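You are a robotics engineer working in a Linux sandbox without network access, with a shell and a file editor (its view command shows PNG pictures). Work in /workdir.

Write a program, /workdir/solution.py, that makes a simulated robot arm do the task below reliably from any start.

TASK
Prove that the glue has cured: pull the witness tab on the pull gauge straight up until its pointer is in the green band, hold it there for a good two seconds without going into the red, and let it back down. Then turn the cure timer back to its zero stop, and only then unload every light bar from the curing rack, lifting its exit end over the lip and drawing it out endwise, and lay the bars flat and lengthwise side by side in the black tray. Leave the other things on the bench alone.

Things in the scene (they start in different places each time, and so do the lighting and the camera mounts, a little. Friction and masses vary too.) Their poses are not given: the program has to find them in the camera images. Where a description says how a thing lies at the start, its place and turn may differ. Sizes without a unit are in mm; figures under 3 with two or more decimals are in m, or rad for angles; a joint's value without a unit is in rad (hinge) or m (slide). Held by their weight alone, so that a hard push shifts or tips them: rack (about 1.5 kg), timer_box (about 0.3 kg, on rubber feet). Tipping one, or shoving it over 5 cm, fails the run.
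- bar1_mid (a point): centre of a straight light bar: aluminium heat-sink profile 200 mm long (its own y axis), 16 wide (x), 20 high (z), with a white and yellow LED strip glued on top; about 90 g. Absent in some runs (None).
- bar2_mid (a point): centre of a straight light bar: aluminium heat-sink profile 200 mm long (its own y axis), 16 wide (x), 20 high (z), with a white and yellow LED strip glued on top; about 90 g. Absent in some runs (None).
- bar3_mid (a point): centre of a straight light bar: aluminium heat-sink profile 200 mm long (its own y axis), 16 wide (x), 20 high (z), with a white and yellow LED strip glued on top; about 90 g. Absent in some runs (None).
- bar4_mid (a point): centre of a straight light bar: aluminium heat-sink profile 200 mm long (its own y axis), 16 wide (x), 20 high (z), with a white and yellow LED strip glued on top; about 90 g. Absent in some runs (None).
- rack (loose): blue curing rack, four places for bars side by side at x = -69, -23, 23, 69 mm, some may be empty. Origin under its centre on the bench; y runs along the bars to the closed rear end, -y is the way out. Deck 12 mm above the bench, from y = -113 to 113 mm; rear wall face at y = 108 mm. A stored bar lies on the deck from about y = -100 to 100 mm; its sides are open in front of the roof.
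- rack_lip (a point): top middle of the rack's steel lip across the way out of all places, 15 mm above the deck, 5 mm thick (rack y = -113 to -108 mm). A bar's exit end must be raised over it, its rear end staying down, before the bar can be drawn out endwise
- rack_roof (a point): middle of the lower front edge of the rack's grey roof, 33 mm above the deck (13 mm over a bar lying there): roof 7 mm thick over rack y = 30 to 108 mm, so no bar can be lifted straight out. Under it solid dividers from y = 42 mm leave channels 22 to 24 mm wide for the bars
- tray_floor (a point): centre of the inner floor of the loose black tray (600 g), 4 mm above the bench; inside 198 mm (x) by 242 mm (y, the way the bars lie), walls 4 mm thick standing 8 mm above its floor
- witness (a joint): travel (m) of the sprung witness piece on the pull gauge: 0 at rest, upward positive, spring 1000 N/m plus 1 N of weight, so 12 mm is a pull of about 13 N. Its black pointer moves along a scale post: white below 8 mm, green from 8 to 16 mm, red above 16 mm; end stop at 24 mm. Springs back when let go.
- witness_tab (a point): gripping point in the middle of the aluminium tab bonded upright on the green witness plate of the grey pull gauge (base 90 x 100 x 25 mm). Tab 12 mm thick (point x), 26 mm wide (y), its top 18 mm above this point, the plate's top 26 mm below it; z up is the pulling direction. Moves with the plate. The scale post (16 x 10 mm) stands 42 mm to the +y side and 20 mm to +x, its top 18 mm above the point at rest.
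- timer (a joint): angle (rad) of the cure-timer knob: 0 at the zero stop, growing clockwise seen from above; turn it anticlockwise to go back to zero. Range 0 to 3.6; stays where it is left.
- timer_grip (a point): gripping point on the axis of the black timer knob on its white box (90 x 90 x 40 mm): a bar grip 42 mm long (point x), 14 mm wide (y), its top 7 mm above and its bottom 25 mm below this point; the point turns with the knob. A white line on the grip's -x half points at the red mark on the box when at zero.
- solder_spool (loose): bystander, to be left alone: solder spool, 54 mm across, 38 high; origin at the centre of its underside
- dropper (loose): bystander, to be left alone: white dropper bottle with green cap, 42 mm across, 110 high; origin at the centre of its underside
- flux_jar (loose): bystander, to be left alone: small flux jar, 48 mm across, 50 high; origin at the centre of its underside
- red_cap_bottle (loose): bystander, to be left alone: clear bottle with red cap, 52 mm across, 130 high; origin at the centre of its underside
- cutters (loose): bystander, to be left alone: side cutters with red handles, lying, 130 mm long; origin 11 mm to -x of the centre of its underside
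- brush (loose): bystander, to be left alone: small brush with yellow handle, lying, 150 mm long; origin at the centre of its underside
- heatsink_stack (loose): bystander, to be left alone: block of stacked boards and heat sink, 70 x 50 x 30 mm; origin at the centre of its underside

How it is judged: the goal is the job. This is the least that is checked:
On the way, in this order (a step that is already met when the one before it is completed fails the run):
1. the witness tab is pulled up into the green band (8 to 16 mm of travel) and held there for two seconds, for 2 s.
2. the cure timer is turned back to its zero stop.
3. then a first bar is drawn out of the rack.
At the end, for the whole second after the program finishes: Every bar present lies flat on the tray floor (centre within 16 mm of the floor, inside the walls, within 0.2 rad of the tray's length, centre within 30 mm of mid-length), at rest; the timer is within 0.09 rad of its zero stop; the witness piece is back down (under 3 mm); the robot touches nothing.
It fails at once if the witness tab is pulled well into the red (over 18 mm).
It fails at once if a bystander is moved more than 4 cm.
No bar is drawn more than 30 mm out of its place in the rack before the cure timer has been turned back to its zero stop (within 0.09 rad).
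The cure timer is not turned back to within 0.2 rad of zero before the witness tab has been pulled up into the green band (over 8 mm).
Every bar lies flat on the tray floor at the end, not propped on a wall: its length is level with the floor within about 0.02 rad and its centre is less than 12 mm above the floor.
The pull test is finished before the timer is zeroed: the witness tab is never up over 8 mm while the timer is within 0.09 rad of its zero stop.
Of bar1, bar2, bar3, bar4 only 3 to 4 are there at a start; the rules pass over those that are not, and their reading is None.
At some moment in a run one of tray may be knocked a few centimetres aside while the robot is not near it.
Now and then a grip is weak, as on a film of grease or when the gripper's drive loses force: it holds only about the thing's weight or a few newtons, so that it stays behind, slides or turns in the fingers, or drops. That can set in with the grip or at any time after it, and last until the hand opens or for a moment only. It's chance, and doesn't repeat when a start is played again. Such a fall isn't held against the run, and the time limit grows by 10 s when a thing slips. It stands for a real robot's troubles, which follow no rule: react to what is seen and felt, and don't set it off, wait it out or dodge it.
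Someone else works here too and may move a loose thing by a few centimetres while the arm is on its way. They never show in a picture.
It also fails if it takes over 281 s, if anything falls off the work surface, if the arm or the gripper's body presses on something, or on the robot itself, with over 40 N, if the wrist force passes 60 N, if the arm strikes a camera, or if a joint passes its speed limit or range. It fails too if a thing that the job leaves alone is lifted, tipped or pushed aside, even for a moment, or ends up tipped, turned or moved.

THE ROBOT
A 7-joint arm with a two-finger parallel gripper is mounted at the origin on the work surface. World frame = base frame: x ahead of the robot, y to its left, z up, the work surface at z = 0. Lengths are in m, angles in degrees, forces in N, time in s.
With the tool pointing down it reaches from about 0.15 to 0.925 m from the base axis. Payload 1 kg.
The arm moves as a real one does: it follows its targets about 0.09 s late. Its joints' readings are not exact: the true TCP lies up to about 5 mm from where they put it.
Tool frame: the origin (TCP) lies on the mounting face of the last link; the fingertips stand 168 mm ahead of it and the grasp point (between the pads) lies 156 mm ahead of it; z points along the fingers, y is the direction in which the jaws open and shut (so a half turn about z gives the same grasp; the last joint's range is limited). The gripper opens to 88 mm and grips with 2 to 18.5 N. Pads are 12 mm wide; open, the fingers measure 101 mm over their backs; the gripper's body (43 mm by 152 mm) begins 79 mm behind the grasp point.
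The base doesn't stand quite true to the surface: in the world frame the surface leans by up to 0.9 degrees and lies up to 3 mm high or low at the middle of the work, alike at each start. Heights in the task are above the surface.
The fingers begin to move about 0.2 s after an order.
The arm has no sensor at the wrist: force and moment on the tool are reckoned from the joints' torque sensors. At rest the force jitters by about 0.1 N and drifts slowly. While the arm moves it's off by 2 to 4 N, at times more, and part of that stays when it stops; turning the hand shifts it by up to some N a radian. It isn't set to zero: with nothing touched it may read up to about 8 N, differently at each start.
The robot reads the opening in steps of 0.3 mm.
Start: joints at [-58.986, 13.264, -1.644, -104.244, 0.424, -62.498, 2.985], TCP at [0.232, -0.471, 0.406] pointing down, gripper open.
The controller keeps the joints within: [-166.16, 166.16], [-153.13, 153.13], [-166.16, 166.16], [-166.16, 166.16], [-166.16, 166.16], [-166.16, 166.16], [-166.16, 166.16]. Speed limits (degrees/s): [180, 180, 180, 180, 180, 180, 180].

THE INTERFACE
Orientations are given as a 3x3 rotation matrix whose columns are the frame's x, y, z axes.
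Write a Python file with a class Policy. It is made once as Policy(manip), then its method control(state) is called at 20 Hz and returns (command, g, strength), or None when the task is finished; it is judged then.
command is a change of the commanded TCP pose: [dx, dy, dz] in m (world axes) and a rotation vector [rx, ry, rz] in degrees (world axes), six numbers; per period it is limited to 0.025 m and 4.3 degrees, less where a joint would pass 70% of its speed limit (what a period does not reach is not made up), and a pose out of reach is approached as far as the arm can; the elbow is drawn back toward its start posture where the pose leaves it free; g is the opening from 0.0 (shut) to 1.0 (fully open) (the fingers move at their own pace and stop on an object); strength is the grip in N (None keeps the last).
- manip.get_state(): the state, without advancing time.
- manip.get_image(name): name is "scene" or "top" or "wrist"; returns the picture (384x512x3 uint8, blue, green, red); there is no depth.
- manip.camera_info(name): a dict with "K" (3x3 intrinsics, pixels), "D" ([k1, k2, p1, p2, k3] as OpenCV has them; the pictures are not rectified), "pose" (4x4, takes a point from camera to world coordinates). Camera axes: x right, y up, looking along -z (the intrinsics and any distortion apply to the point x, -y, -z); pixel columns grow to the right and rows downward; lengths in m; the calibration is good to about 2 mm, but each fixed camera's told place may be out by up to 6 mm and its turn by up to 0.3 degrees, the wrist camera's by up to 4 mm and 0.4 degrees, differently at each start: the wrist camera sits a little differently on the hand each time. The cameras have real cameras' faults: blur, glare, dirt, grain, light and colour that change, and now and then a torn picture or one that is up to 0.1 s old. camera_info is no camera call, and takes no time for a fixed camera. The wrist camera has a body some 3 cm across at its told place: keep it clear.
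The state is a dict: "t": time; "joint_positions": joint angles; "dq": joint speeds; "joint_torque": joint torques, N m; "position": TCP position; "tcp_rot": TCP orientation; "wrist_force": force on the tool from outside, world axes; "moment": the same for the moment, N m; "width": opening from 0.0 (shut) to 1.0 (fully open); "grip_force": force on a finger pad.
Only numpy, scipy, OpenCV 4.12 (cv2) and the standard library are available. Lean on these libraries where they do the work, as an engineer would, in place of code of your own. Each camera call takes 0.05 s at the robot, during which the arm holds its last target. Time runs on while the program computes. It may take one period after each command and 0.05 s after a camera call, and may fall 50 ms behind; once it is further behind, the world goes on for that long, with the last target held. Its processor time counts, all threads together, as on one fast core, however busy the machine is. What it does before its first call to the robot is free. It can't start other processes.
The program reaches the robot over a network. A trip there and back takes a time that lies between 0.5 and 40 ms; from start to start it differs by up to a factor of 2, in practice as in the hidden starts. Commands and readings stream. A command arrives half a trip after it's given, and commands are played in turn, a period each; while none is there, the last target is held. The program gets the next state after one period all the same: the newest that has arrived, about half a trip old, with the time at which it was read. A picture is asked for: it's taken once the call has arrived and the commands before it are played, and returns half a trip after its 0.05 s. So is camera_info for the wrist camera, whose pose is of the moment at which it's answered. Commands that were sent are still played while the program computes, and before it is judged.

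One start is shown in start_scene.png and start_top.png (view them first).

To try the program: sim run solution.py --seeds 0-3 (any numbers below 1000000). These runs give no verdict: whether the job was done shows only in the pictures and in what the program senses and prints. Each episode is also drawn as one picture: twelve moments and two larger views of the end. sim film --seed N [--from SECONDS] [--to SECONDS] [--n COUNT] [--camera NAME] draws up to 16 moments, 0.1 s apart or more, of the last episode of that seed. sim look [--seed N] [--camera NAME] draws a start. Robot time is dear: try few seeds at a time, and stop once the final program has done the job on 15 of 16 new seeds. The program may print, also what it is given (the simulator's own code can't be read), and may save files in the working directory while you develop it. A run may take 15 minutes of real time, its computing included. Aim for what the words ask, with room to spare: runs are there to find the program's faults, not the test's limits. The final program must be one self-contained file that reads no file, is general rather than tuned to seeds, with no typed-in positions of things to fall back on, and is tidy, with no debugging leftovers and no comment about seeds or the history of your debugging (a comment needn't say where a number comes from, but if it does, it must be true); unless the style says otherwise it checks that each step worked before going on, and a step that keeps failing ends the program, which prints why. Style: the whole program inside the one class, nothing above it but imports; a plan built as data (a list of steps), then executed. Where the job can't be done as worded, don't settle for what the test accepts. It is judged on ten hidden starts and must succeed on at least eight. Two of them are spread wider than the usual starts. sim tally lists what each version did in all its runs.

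View /workdir/start_scene.png

View /workdir/start_top.png

```bash
cd /workdir; ls -la; sim --help; sim run --help; sim look --help; sim film --help; nproc; python3 -V
```

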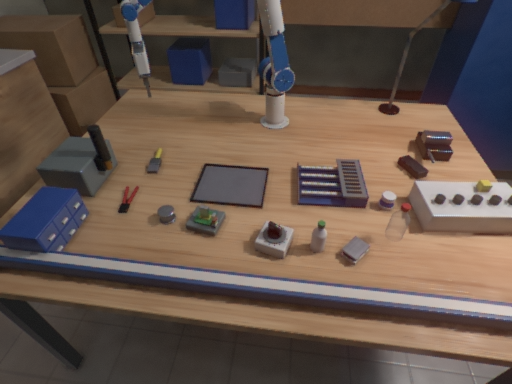

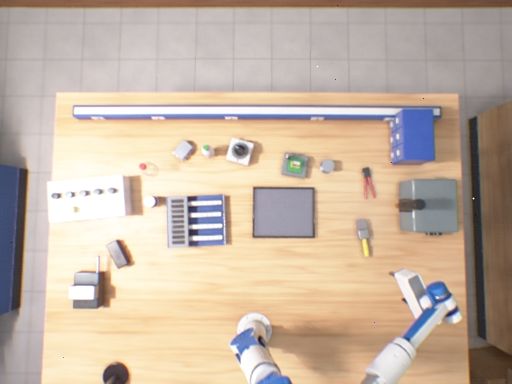

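```text
total 460
drwxr-xr-x  3 agent agent   4096 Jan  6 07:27 .
drwxr-xr-x 23 root  root    4096 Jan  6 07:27 ..
drwxr-xr-x  2 agent agent   4096 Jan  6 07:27 pics
-rw-r--r--  1 agent agent 239941 Jan  1  1970 start_scene.png
-rw-r--r--  1 agent agent 214033 Jan  1  1970 start_top.png
usage: sim [-h] {run,look,film,tally} ...

positional arguments:
  {run,look,film,tally}

options:
  -h, --help            show this help message and exit
usage: sim run [-h] [--seeds SEEDS] [--film] program

positional arguments:
  program

options:
  -h, --help     show this help message and exit
  --seeds SEEDS
  --film
usage: sim look [-h] [--seed SEED] [--camera CAMERA]

options:
  -h, --help       show this help message and exit
  --seed SEED
  --camera CAMERA
usage: sim film [-h] [--seed SEED] [--from START] [--to STOP] [--n N]
                [--camera CAMERA]

options:
  -h, --help       show this help message and exit
  --seed SEED
  --from START
  --to STOP
  --n N
  --camera CAMERA
4
Python 3.13.15
```

```bash
cd /workdir; for s in 0 1 2 3 4 5 6 7; do sim look --seed $s --camera top; done; sim look --seed 0 --camera wrist; ls pics; python3 -c "import cv2,scipy,numpy;print(cv2.__version__,scipy.__version__,numpy.__version__)"; pip list 2>/dev/null
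```

```text
picture: /workdir/pics/look_1.png
picture: /workdir/pics/look_2.png
picture: /workdir/pics/look_3.png
picture: /workdir/pics/look_4.png
picture: /workdir/pics/look_5.png
picture: /workdir/pics/look_6.png
picture: /workdir/pics/look_7.png
picture: /workdir/pics/look_8.png
picture: /workdir/pics/look_9.png
look_1.png
look_2.png
look_3.png
look_4.png
look_5.png
look_6.png
look_7.png
look_8.png
look_9.png
4.12.0 1.16.1 2.3.5
```

```bash
cd /workdir; python3 -c "
import cv2,numpy as np
ims=[cv2.imread(f'pics/look_{i}.png') for i in range(1,10)]
print([i.shape for i in ims])
cv2.imwrite('m.png',np.vstack([np.hstack(ims[i*3:i*3+3]) for i in range(3)]))"
```

View /workdir/m.png

```text
[(384, 512, 3), (384, 512, 3), (384, 512, 3), (384, 512, 3), (384, 512, 3), (384, 512, 3), (384, 512, 3), (384, 512, 3), (384, 512, 3)]
```

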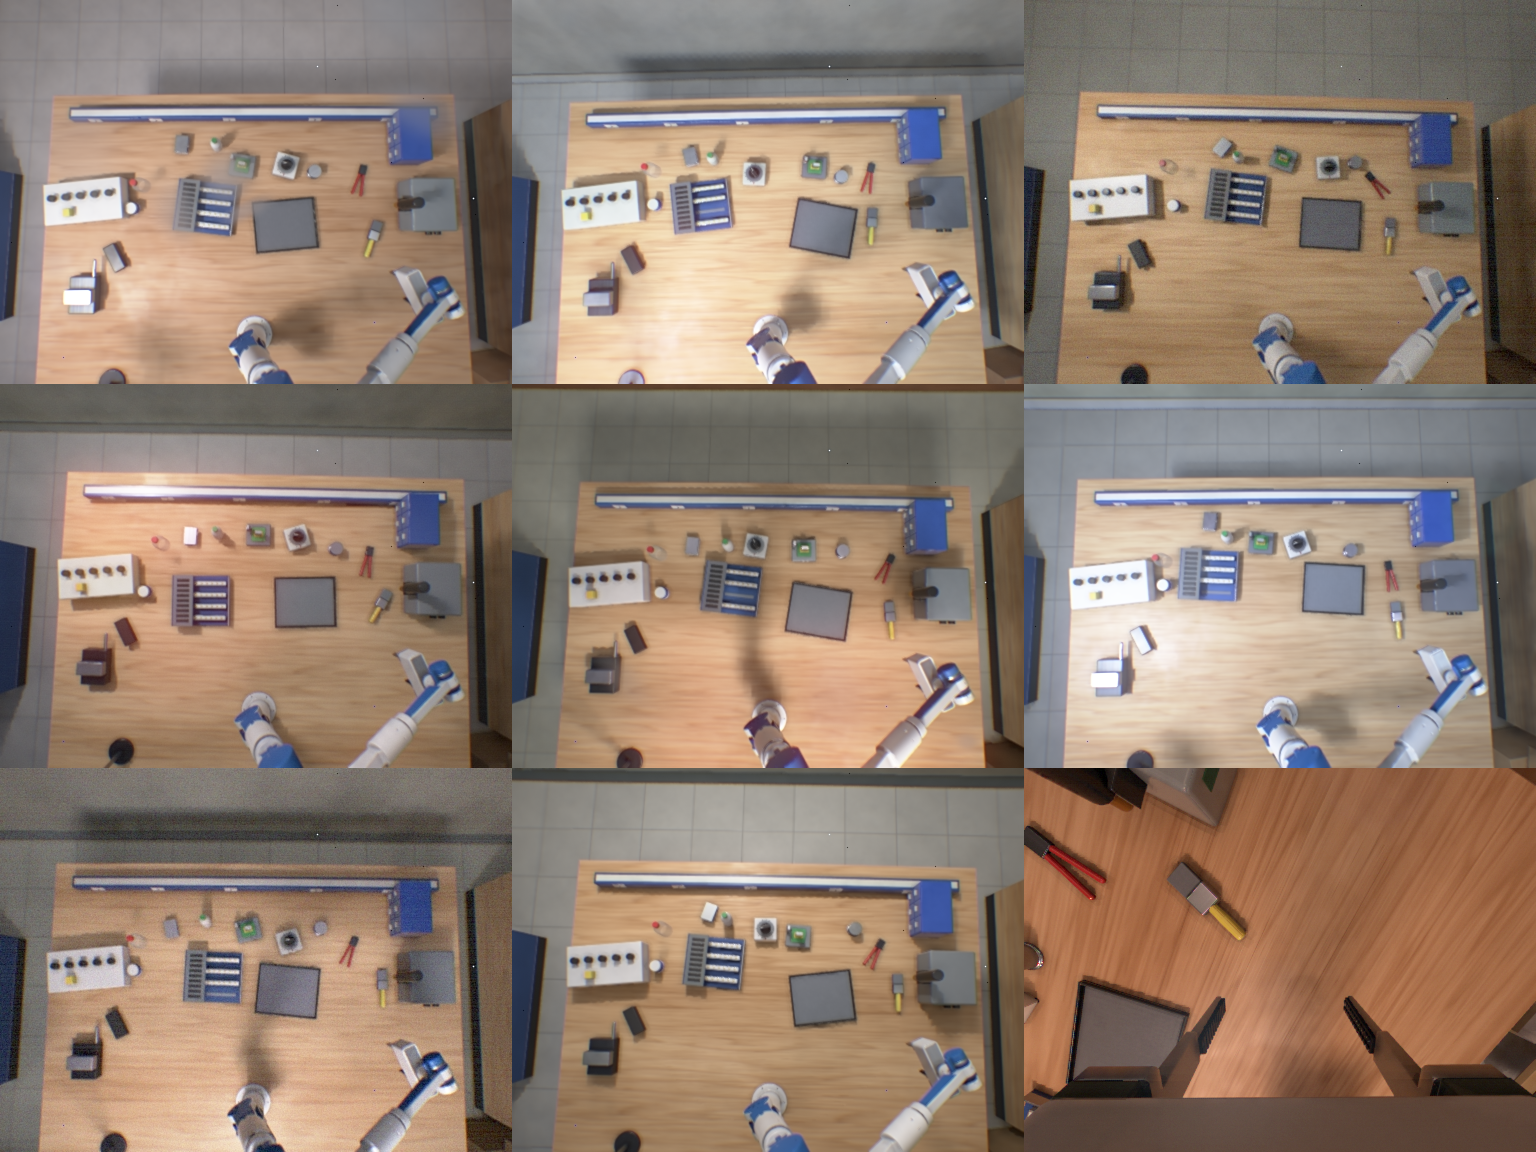

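```bash
cd /workdir; mkdir -p d; cat > ex1.py <<'E'
import numpy as np, cv2, pickle, time
from scipy.spatial.transform import Rotation as Ro
class Policy:
    def __init__(s,m):
        s.m=m; s.g=s.run(); s.st=m.get_state(); s.p=np.array(s.st['position']); s.R=np.array(s.st['tcp_rot']); s.rec=[]; s.open=1.0
        s.tag=str(int(time.time()*10)%1000000)
    def control(s,st):
        s.st=st
        return next(s.g,None)
    def move(s,p,R):
        p0,R0=s.p.copy(),s.R.copy(); rv=Ro.from_matrix(R@R0.T).as_rotvec()
        n=int(max(np.linalg.norm(p-p0)/0.012,np.degrees(np.linalg.norm(rv))/2.0,4))+1
        u0=0
        for i in range(1,n+1):
            u=.5-.5*np.cos(np.pi*i/n)
            yield np.r_[(p-p0)*(u-u0),np.degrees(rv)*(u-u0)],s.open,None
            u0=u
        s.p,s.R=np.array(p),R
        for i in range(10): yield np.zeros(6),s.open,None
        print('t',s.st['t'],'err',np.round((s.st['position']-s.p)*1e3,2),np.round(np.degrees(Ro.from_matrix(s.st['tcp_rot']@R.T).as_rotvec()),2),np.round(s.st['joint_positions'],1),np.round(s.st['wrist_force'],1))
    def snap(s,n):
        im=s.m.get_image(n); ci=s.m.camera_info(n); s.rec.append((n,im,ci,s.m.get_state()))
        return ci
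    def run(s):
        np.set_printoptions(suppress=True,precision=4,linewidth=150)
        print(s.tag,s.st)
        for n in ('top','scene','wrist'):
            ci=s.snap(n); print(n,ci)
        T=np.eye(4);T[:3,:3]=s.R;T[:3,3]=s.p
        print(np.linalg.inv(T)@ci['pose'])
        def D(a):
            a=np.radians(a); c,n=np.cos(a),np.sin(a)
            return np.array([[c,n,0],[n,-c,0],[0,0,-1.]])
        y0=np.degrees(np.arctan2(s.R[1,0],s.R[0,0])); print('yaw',y0)
        b=0 if abs(y0)<90 else 180
        for p,a in [((.42,-.15,.40),0),((.58,-.12,.36),0),((.58,.05,.36),0),((.42,.2,.40),0),((.42,.15,.33),0),((.42,.15,.33),80),((.42,.15,.33),-80)]:
            yield from s.move(np.array(p),D(b+a)); s.snap('wrist')
        for o in (.5,.25,0):
            s.open=o
            for i in range(25):
                yield np.zeros(6),o,None
                print(round(s.st['width'],3),end=' ')
            s.snap('wrist')
        s.snap('top');s.snap('scene')
        pickle.dump(s.rec,open(f'/workdir/d/ex1_{s.tag}.pkl','wb'))
E
time sim run ex1.py --seeds 0
```

```text
seed 0: ran (19.97 s)
  peaks (forces smoothed over 0.04 s; joint_speed as a share of its limit): {'wrist_N': 1.0, 'joint_speed': 0.33}
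  printed:
    207725 {'t': 0.0, 'joint_positions': array([ -58.9861,   13.2645,   -1.6402, -104.2964,    0.4349,  -62.5079,    2.9854]), 'dq': array([-0.1364, -0.075 , -0.1184, -0.0002,  0.069 ,  0.2067,  0.0183]), 'joint_torque': array([ -1.6384, -15.1884,  -1.9083,   8.0999,  -0.9091,   0.4232,   0.1078]), 'position': array([ 0.2319, -0.4706,  0.4056]), 'tcp_rot': array([[ 0.442 , -0.897 , -0.0004],
           [-0.897 , -0.442 ,  0.001 ],
           [-0.0011, -0.0001, -1.    ]]), 'wrist_force': array([ 1.997 ,  2.4418, -4.0009]), 'moment': array([ 0.3768, -0.1524,  0.0929]), 'grip_force': 0.0, 'width': 0.9993191103041307}
    top {'K': array([[312.04 ,   0.   , 257.044],
           [  0.   , 311.728, 192.276],
           [  0.   ,   0.   ,   1.   ]]), 'D': array([-0.0533,  0.0613,  0.0001,  0.0002, -0.0203]), 'pose': array([[-0.0073,  0.9959, -0.0904,  0.4463],
           [-1.    , -0.0077, -0.0035, -0.0164],
           [-0.0042,  0.0904,  0.9959,  1.2639],
           [ 0.    ,  0.    ,  0.    ,  1.    ]])}
    scene {'K': array([[313.048,   0.   , 253.236],
           [  0.   , 312.592, 189.604],
           [  0.   ,   0.   ,   1.   ]]), 'D': array([-0.0538,  0.0624,  0.0001,  0.0006, -0.0206]), 'pose': array([[-0.1207, -0.6612,  0.7404,  1.3084],
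           [ 0.9926, -0.0902,  0.0813,  0.0875],
           [ 0.0131,  0.7447,  0.6672,  0.7622],
           [ 0.    ,  0.    ,  0.    ,  1.    ]])}
    wrist {'K': array([[214.8107,   0.    , 255.5   ],
           [  0.    , 214.8107, 191.5   ],
           [  0.    ,   0.    ,   1.    ]]), 'D': array([0., 0., 0., 0., 0.]), 'pose': array([[-0.8965,  0.426 ,  0.1215,  0.2662],
           [-0.443 , -0.8614, -0.2485, -0.5345],
           [-0.0012, -0.2766,  0.961 ,  0.3849],
           [ 0.    ,  0.    ,  0.    ,  1.    ]])}
    [[ 0.0011  0.9613  0.2755  0.0725]
     [ 1.     -0.0014  0.0007 -0.0025]
     [ 0.0011  0.2755 -0.9613  0.0206]
     [ 0.      0.      0.      1.    ]]
    yaw -63.76914406323969
    t 2.2667 err [ 0.01 -0.44  0.37] [-0.02 -0.06 -0.  ] [ -26.7    3.8   11.6 -116.2   -0.9  -60.   -14.6] [-2.2  2.1 -5.4]
    t 3.525 err [-0.09 -0.48  0.49] [-0.02 -0.07 -0.02] [ -16.8   20.9   10.4 -100.    -4.3  -59.4   -4.8] [-2.6  1.7 -5. ]
    t 4.8417 err [ 0.11 -0.9   0.43] [-0.01 -0.07 -0.07] [   0.7   20.1    9.2 -101.2   -3.7  -59.    11.3] [-3.   1.5 -4.3]
    t 6.3583 err [-0.01 -0.71  0.24] [-0.02 -0.05 -0.05] [  21.6    6.2    8.3 -113.6   -1.1  -60.3   30.5] [-1.4  1.6 -5.2]
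    t 7.325 err [ 0.03 -0.36  0.81] [ 0.01 -0.11 -0.  ] [  21.1    9.7    2.8 -119.9   -0.7  -50.3   24.3] [-2.8  2.3 -3.8]
    t 9.9417 err [-0.35 -0.5   0.67] [ 0.07 -0.06  0.  ] [  19.9    9.6    4.1 -120.1   -0.8  -50.3  -55.5] [-1.5 -4.5 -4.1]
    t 14.5583 err [ 0.15 -0.36  0.41] [-0.07  0.02 -0.01] [  34.4   12.1  -12.1 -117.8    3.2  -50.5  100.5] [ 1.8  2.8 -4. ]
    0.999 0.999 0.999 0.999 0.964 0.885 0.788 0.685 0.582 0.529 0.508 0.503 0.503 0.5 0.5 0.5 0.5 0.5 0.5 0.5 0.5 0.5 0.5 0.5 0.5 0.5 0.5 0.5 0.5 0.464 0.385 0.303 0.267 0.256 0.253 0.25 0.25 0.25 0.25 0.25 0.25 0.25 0.25 0.25 0.25 0.25 0.25 0.25 0.25 0.25 0.25 0.25 0.25 0.25 0.215 0.135 0.05 0.018 0.006 0.006 0.006 0.006 0.006 0.006 0.006 0.006 0.006 0.006 0.006 0.006 0.006 0.006 0.006 0.006 0.006 
seed 0 drawn, picture: /workdir/pics/film_1_0.png
1 run

real	0m50.863s
user	0m0.048s
sys	0m0.021s
```

```bash
cd /workdir; cat > mont.py <<'E'
import cv2,numpy as np
def mont(ims,fn,c=3,sc=1):
    ims=[cv2.resize(i,None,fx=sc,fy=sc,interpolation=cv2.INTER_CUBIC) for i in ims]
    while len(ims)%c: ims.append(ims[0]*0)
    cv2.imwrite(fn,np.vstack([np.hstack(ims[i:i+c]) for i in range(0,len(ims),c)]))
E
python3 -c "
import pickle,glob
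from mont import *
r=pickle.load(open(glob.glob('d/ex1*')[0],'rb'))
mont([x[1] for x in r[3:]],'m.png')"
```

View /workdir/m.png

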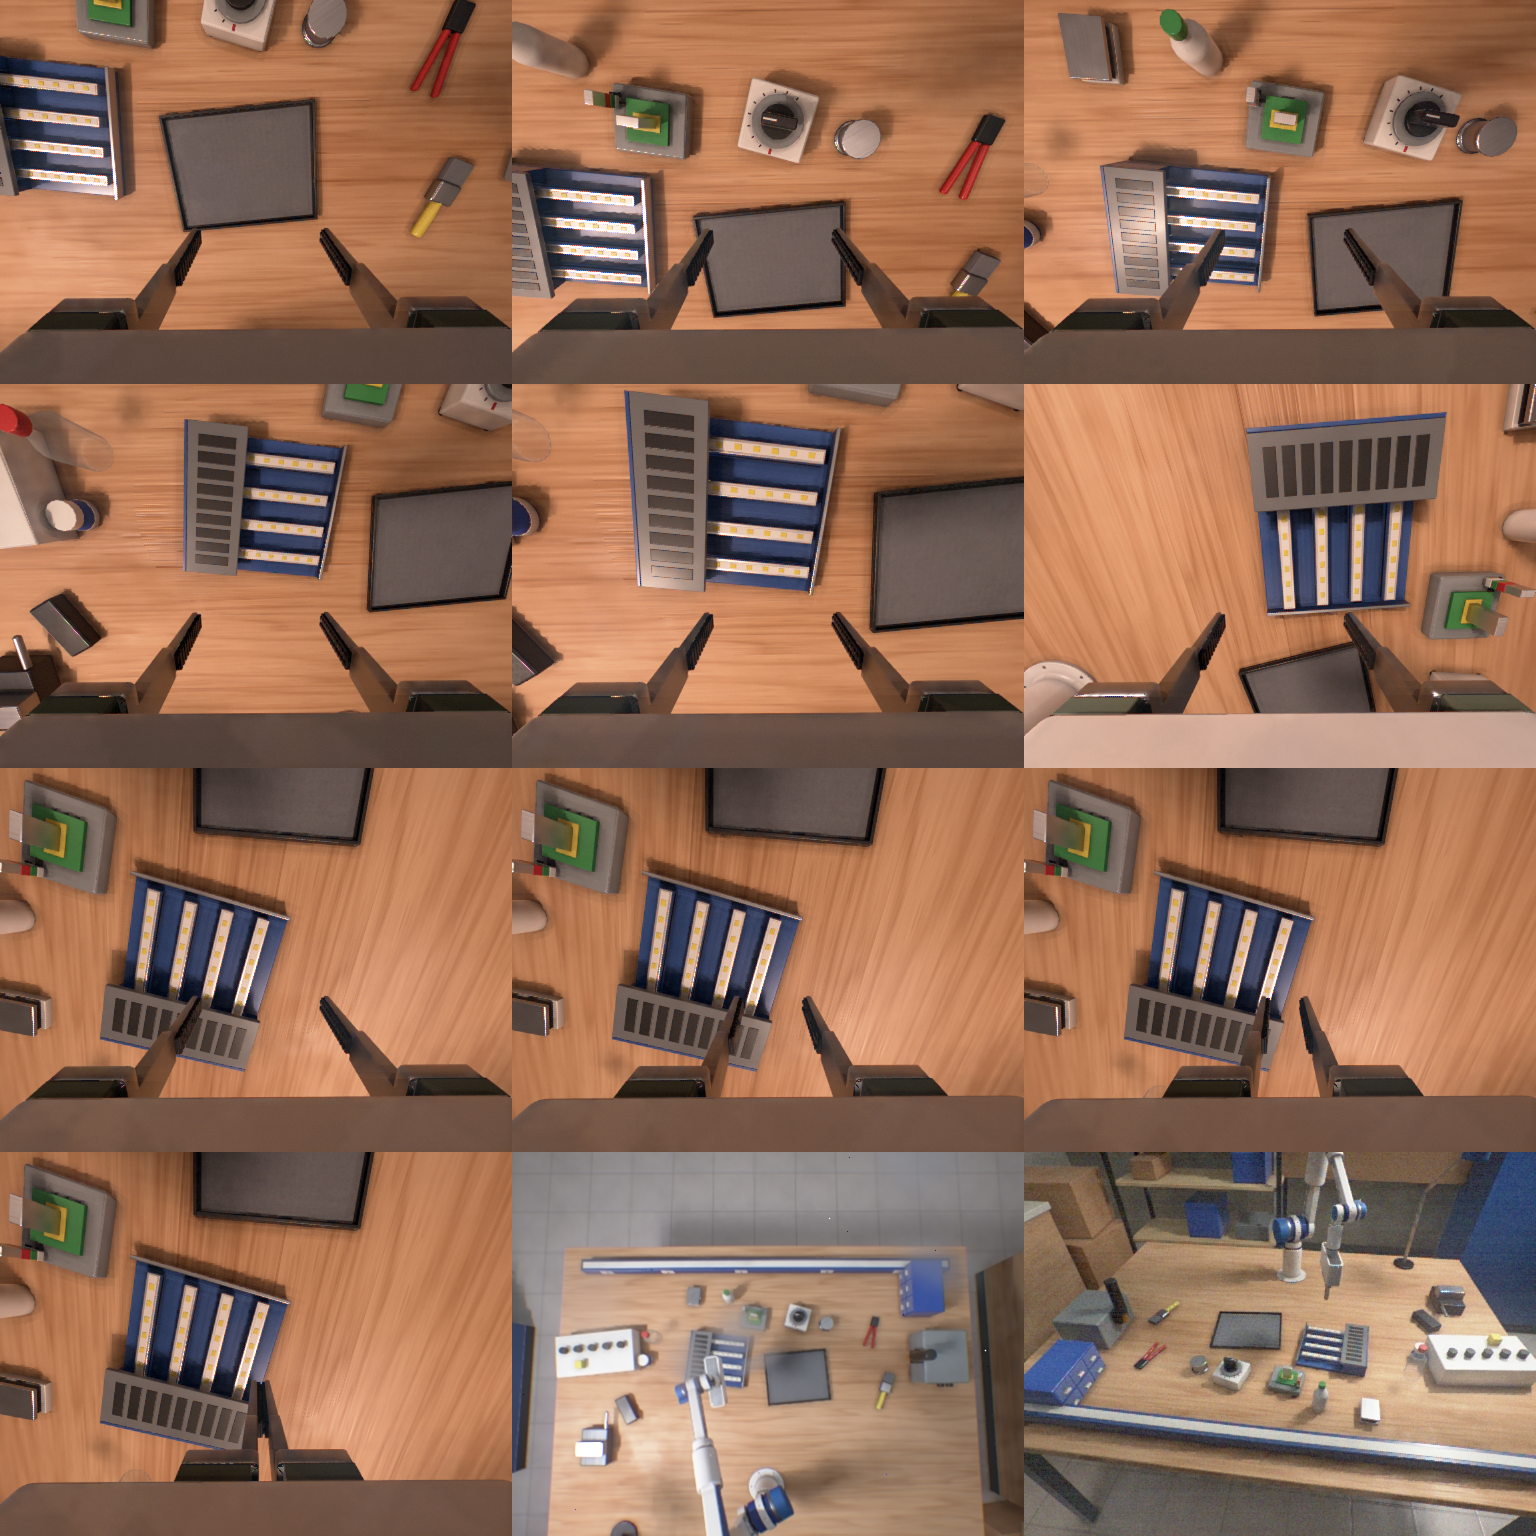

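```bash
cd /workdir; cat > u.py <<'E'
import pickle,glob,cv2,numpy as np
from mont import *
np.set_printoptions(suppress=True,precision=4,linewidth=150)
def proj(ci,P):
    T=np.array(ci['pose']); c=(np.asarray(P,float).reshape(-1,3)-T[:3,3])@T[:3,:3]*[1,-1,-1]
    return cv2.projectPoints(c,np.zeros(3),np.zeros(3),np.array(ci['K']),np.array(ci['D']))[0][:,0]
def back(ci,uv,z):
    T=np.array(ci['pose']); n=cv2.undistortPoints(np.array(uv,float).reshape(-1,1,2),np.array(ci['K']),np.array(ci['D']))[:,0]
    d=np.c_[n[:,0],-n[:,1],-np.ones(len(n))]@T[:3,:3].T
    return T[:3,3]+d*((z-T[2,3])/d[:,2])[:,None]
E
python3 -c "
from u import *
r=pickle.load(open(glob.glob('d/ex1*')[0],'rb'))
print(back(r[4][2],[[778-512,120]],.07),back(r[5][2],[[1284-1024,118]],.075))
a=r[4][1][60:180,60:380]; b=r[5][1][60:180,190:510]; c=r[7][1][200:340,100:420]
cv2.imwrite('m.png',cv2.resize(np.vstack([a,b,c]),None,fx=4,fy=4,interpolation=cv2.INTER_CUBIC))"
```

View /workdir/m.png

```text
[[ 0.6643 -0.1303  0.07  ]] [[0.6663 0.0466 0.075 ]]
```

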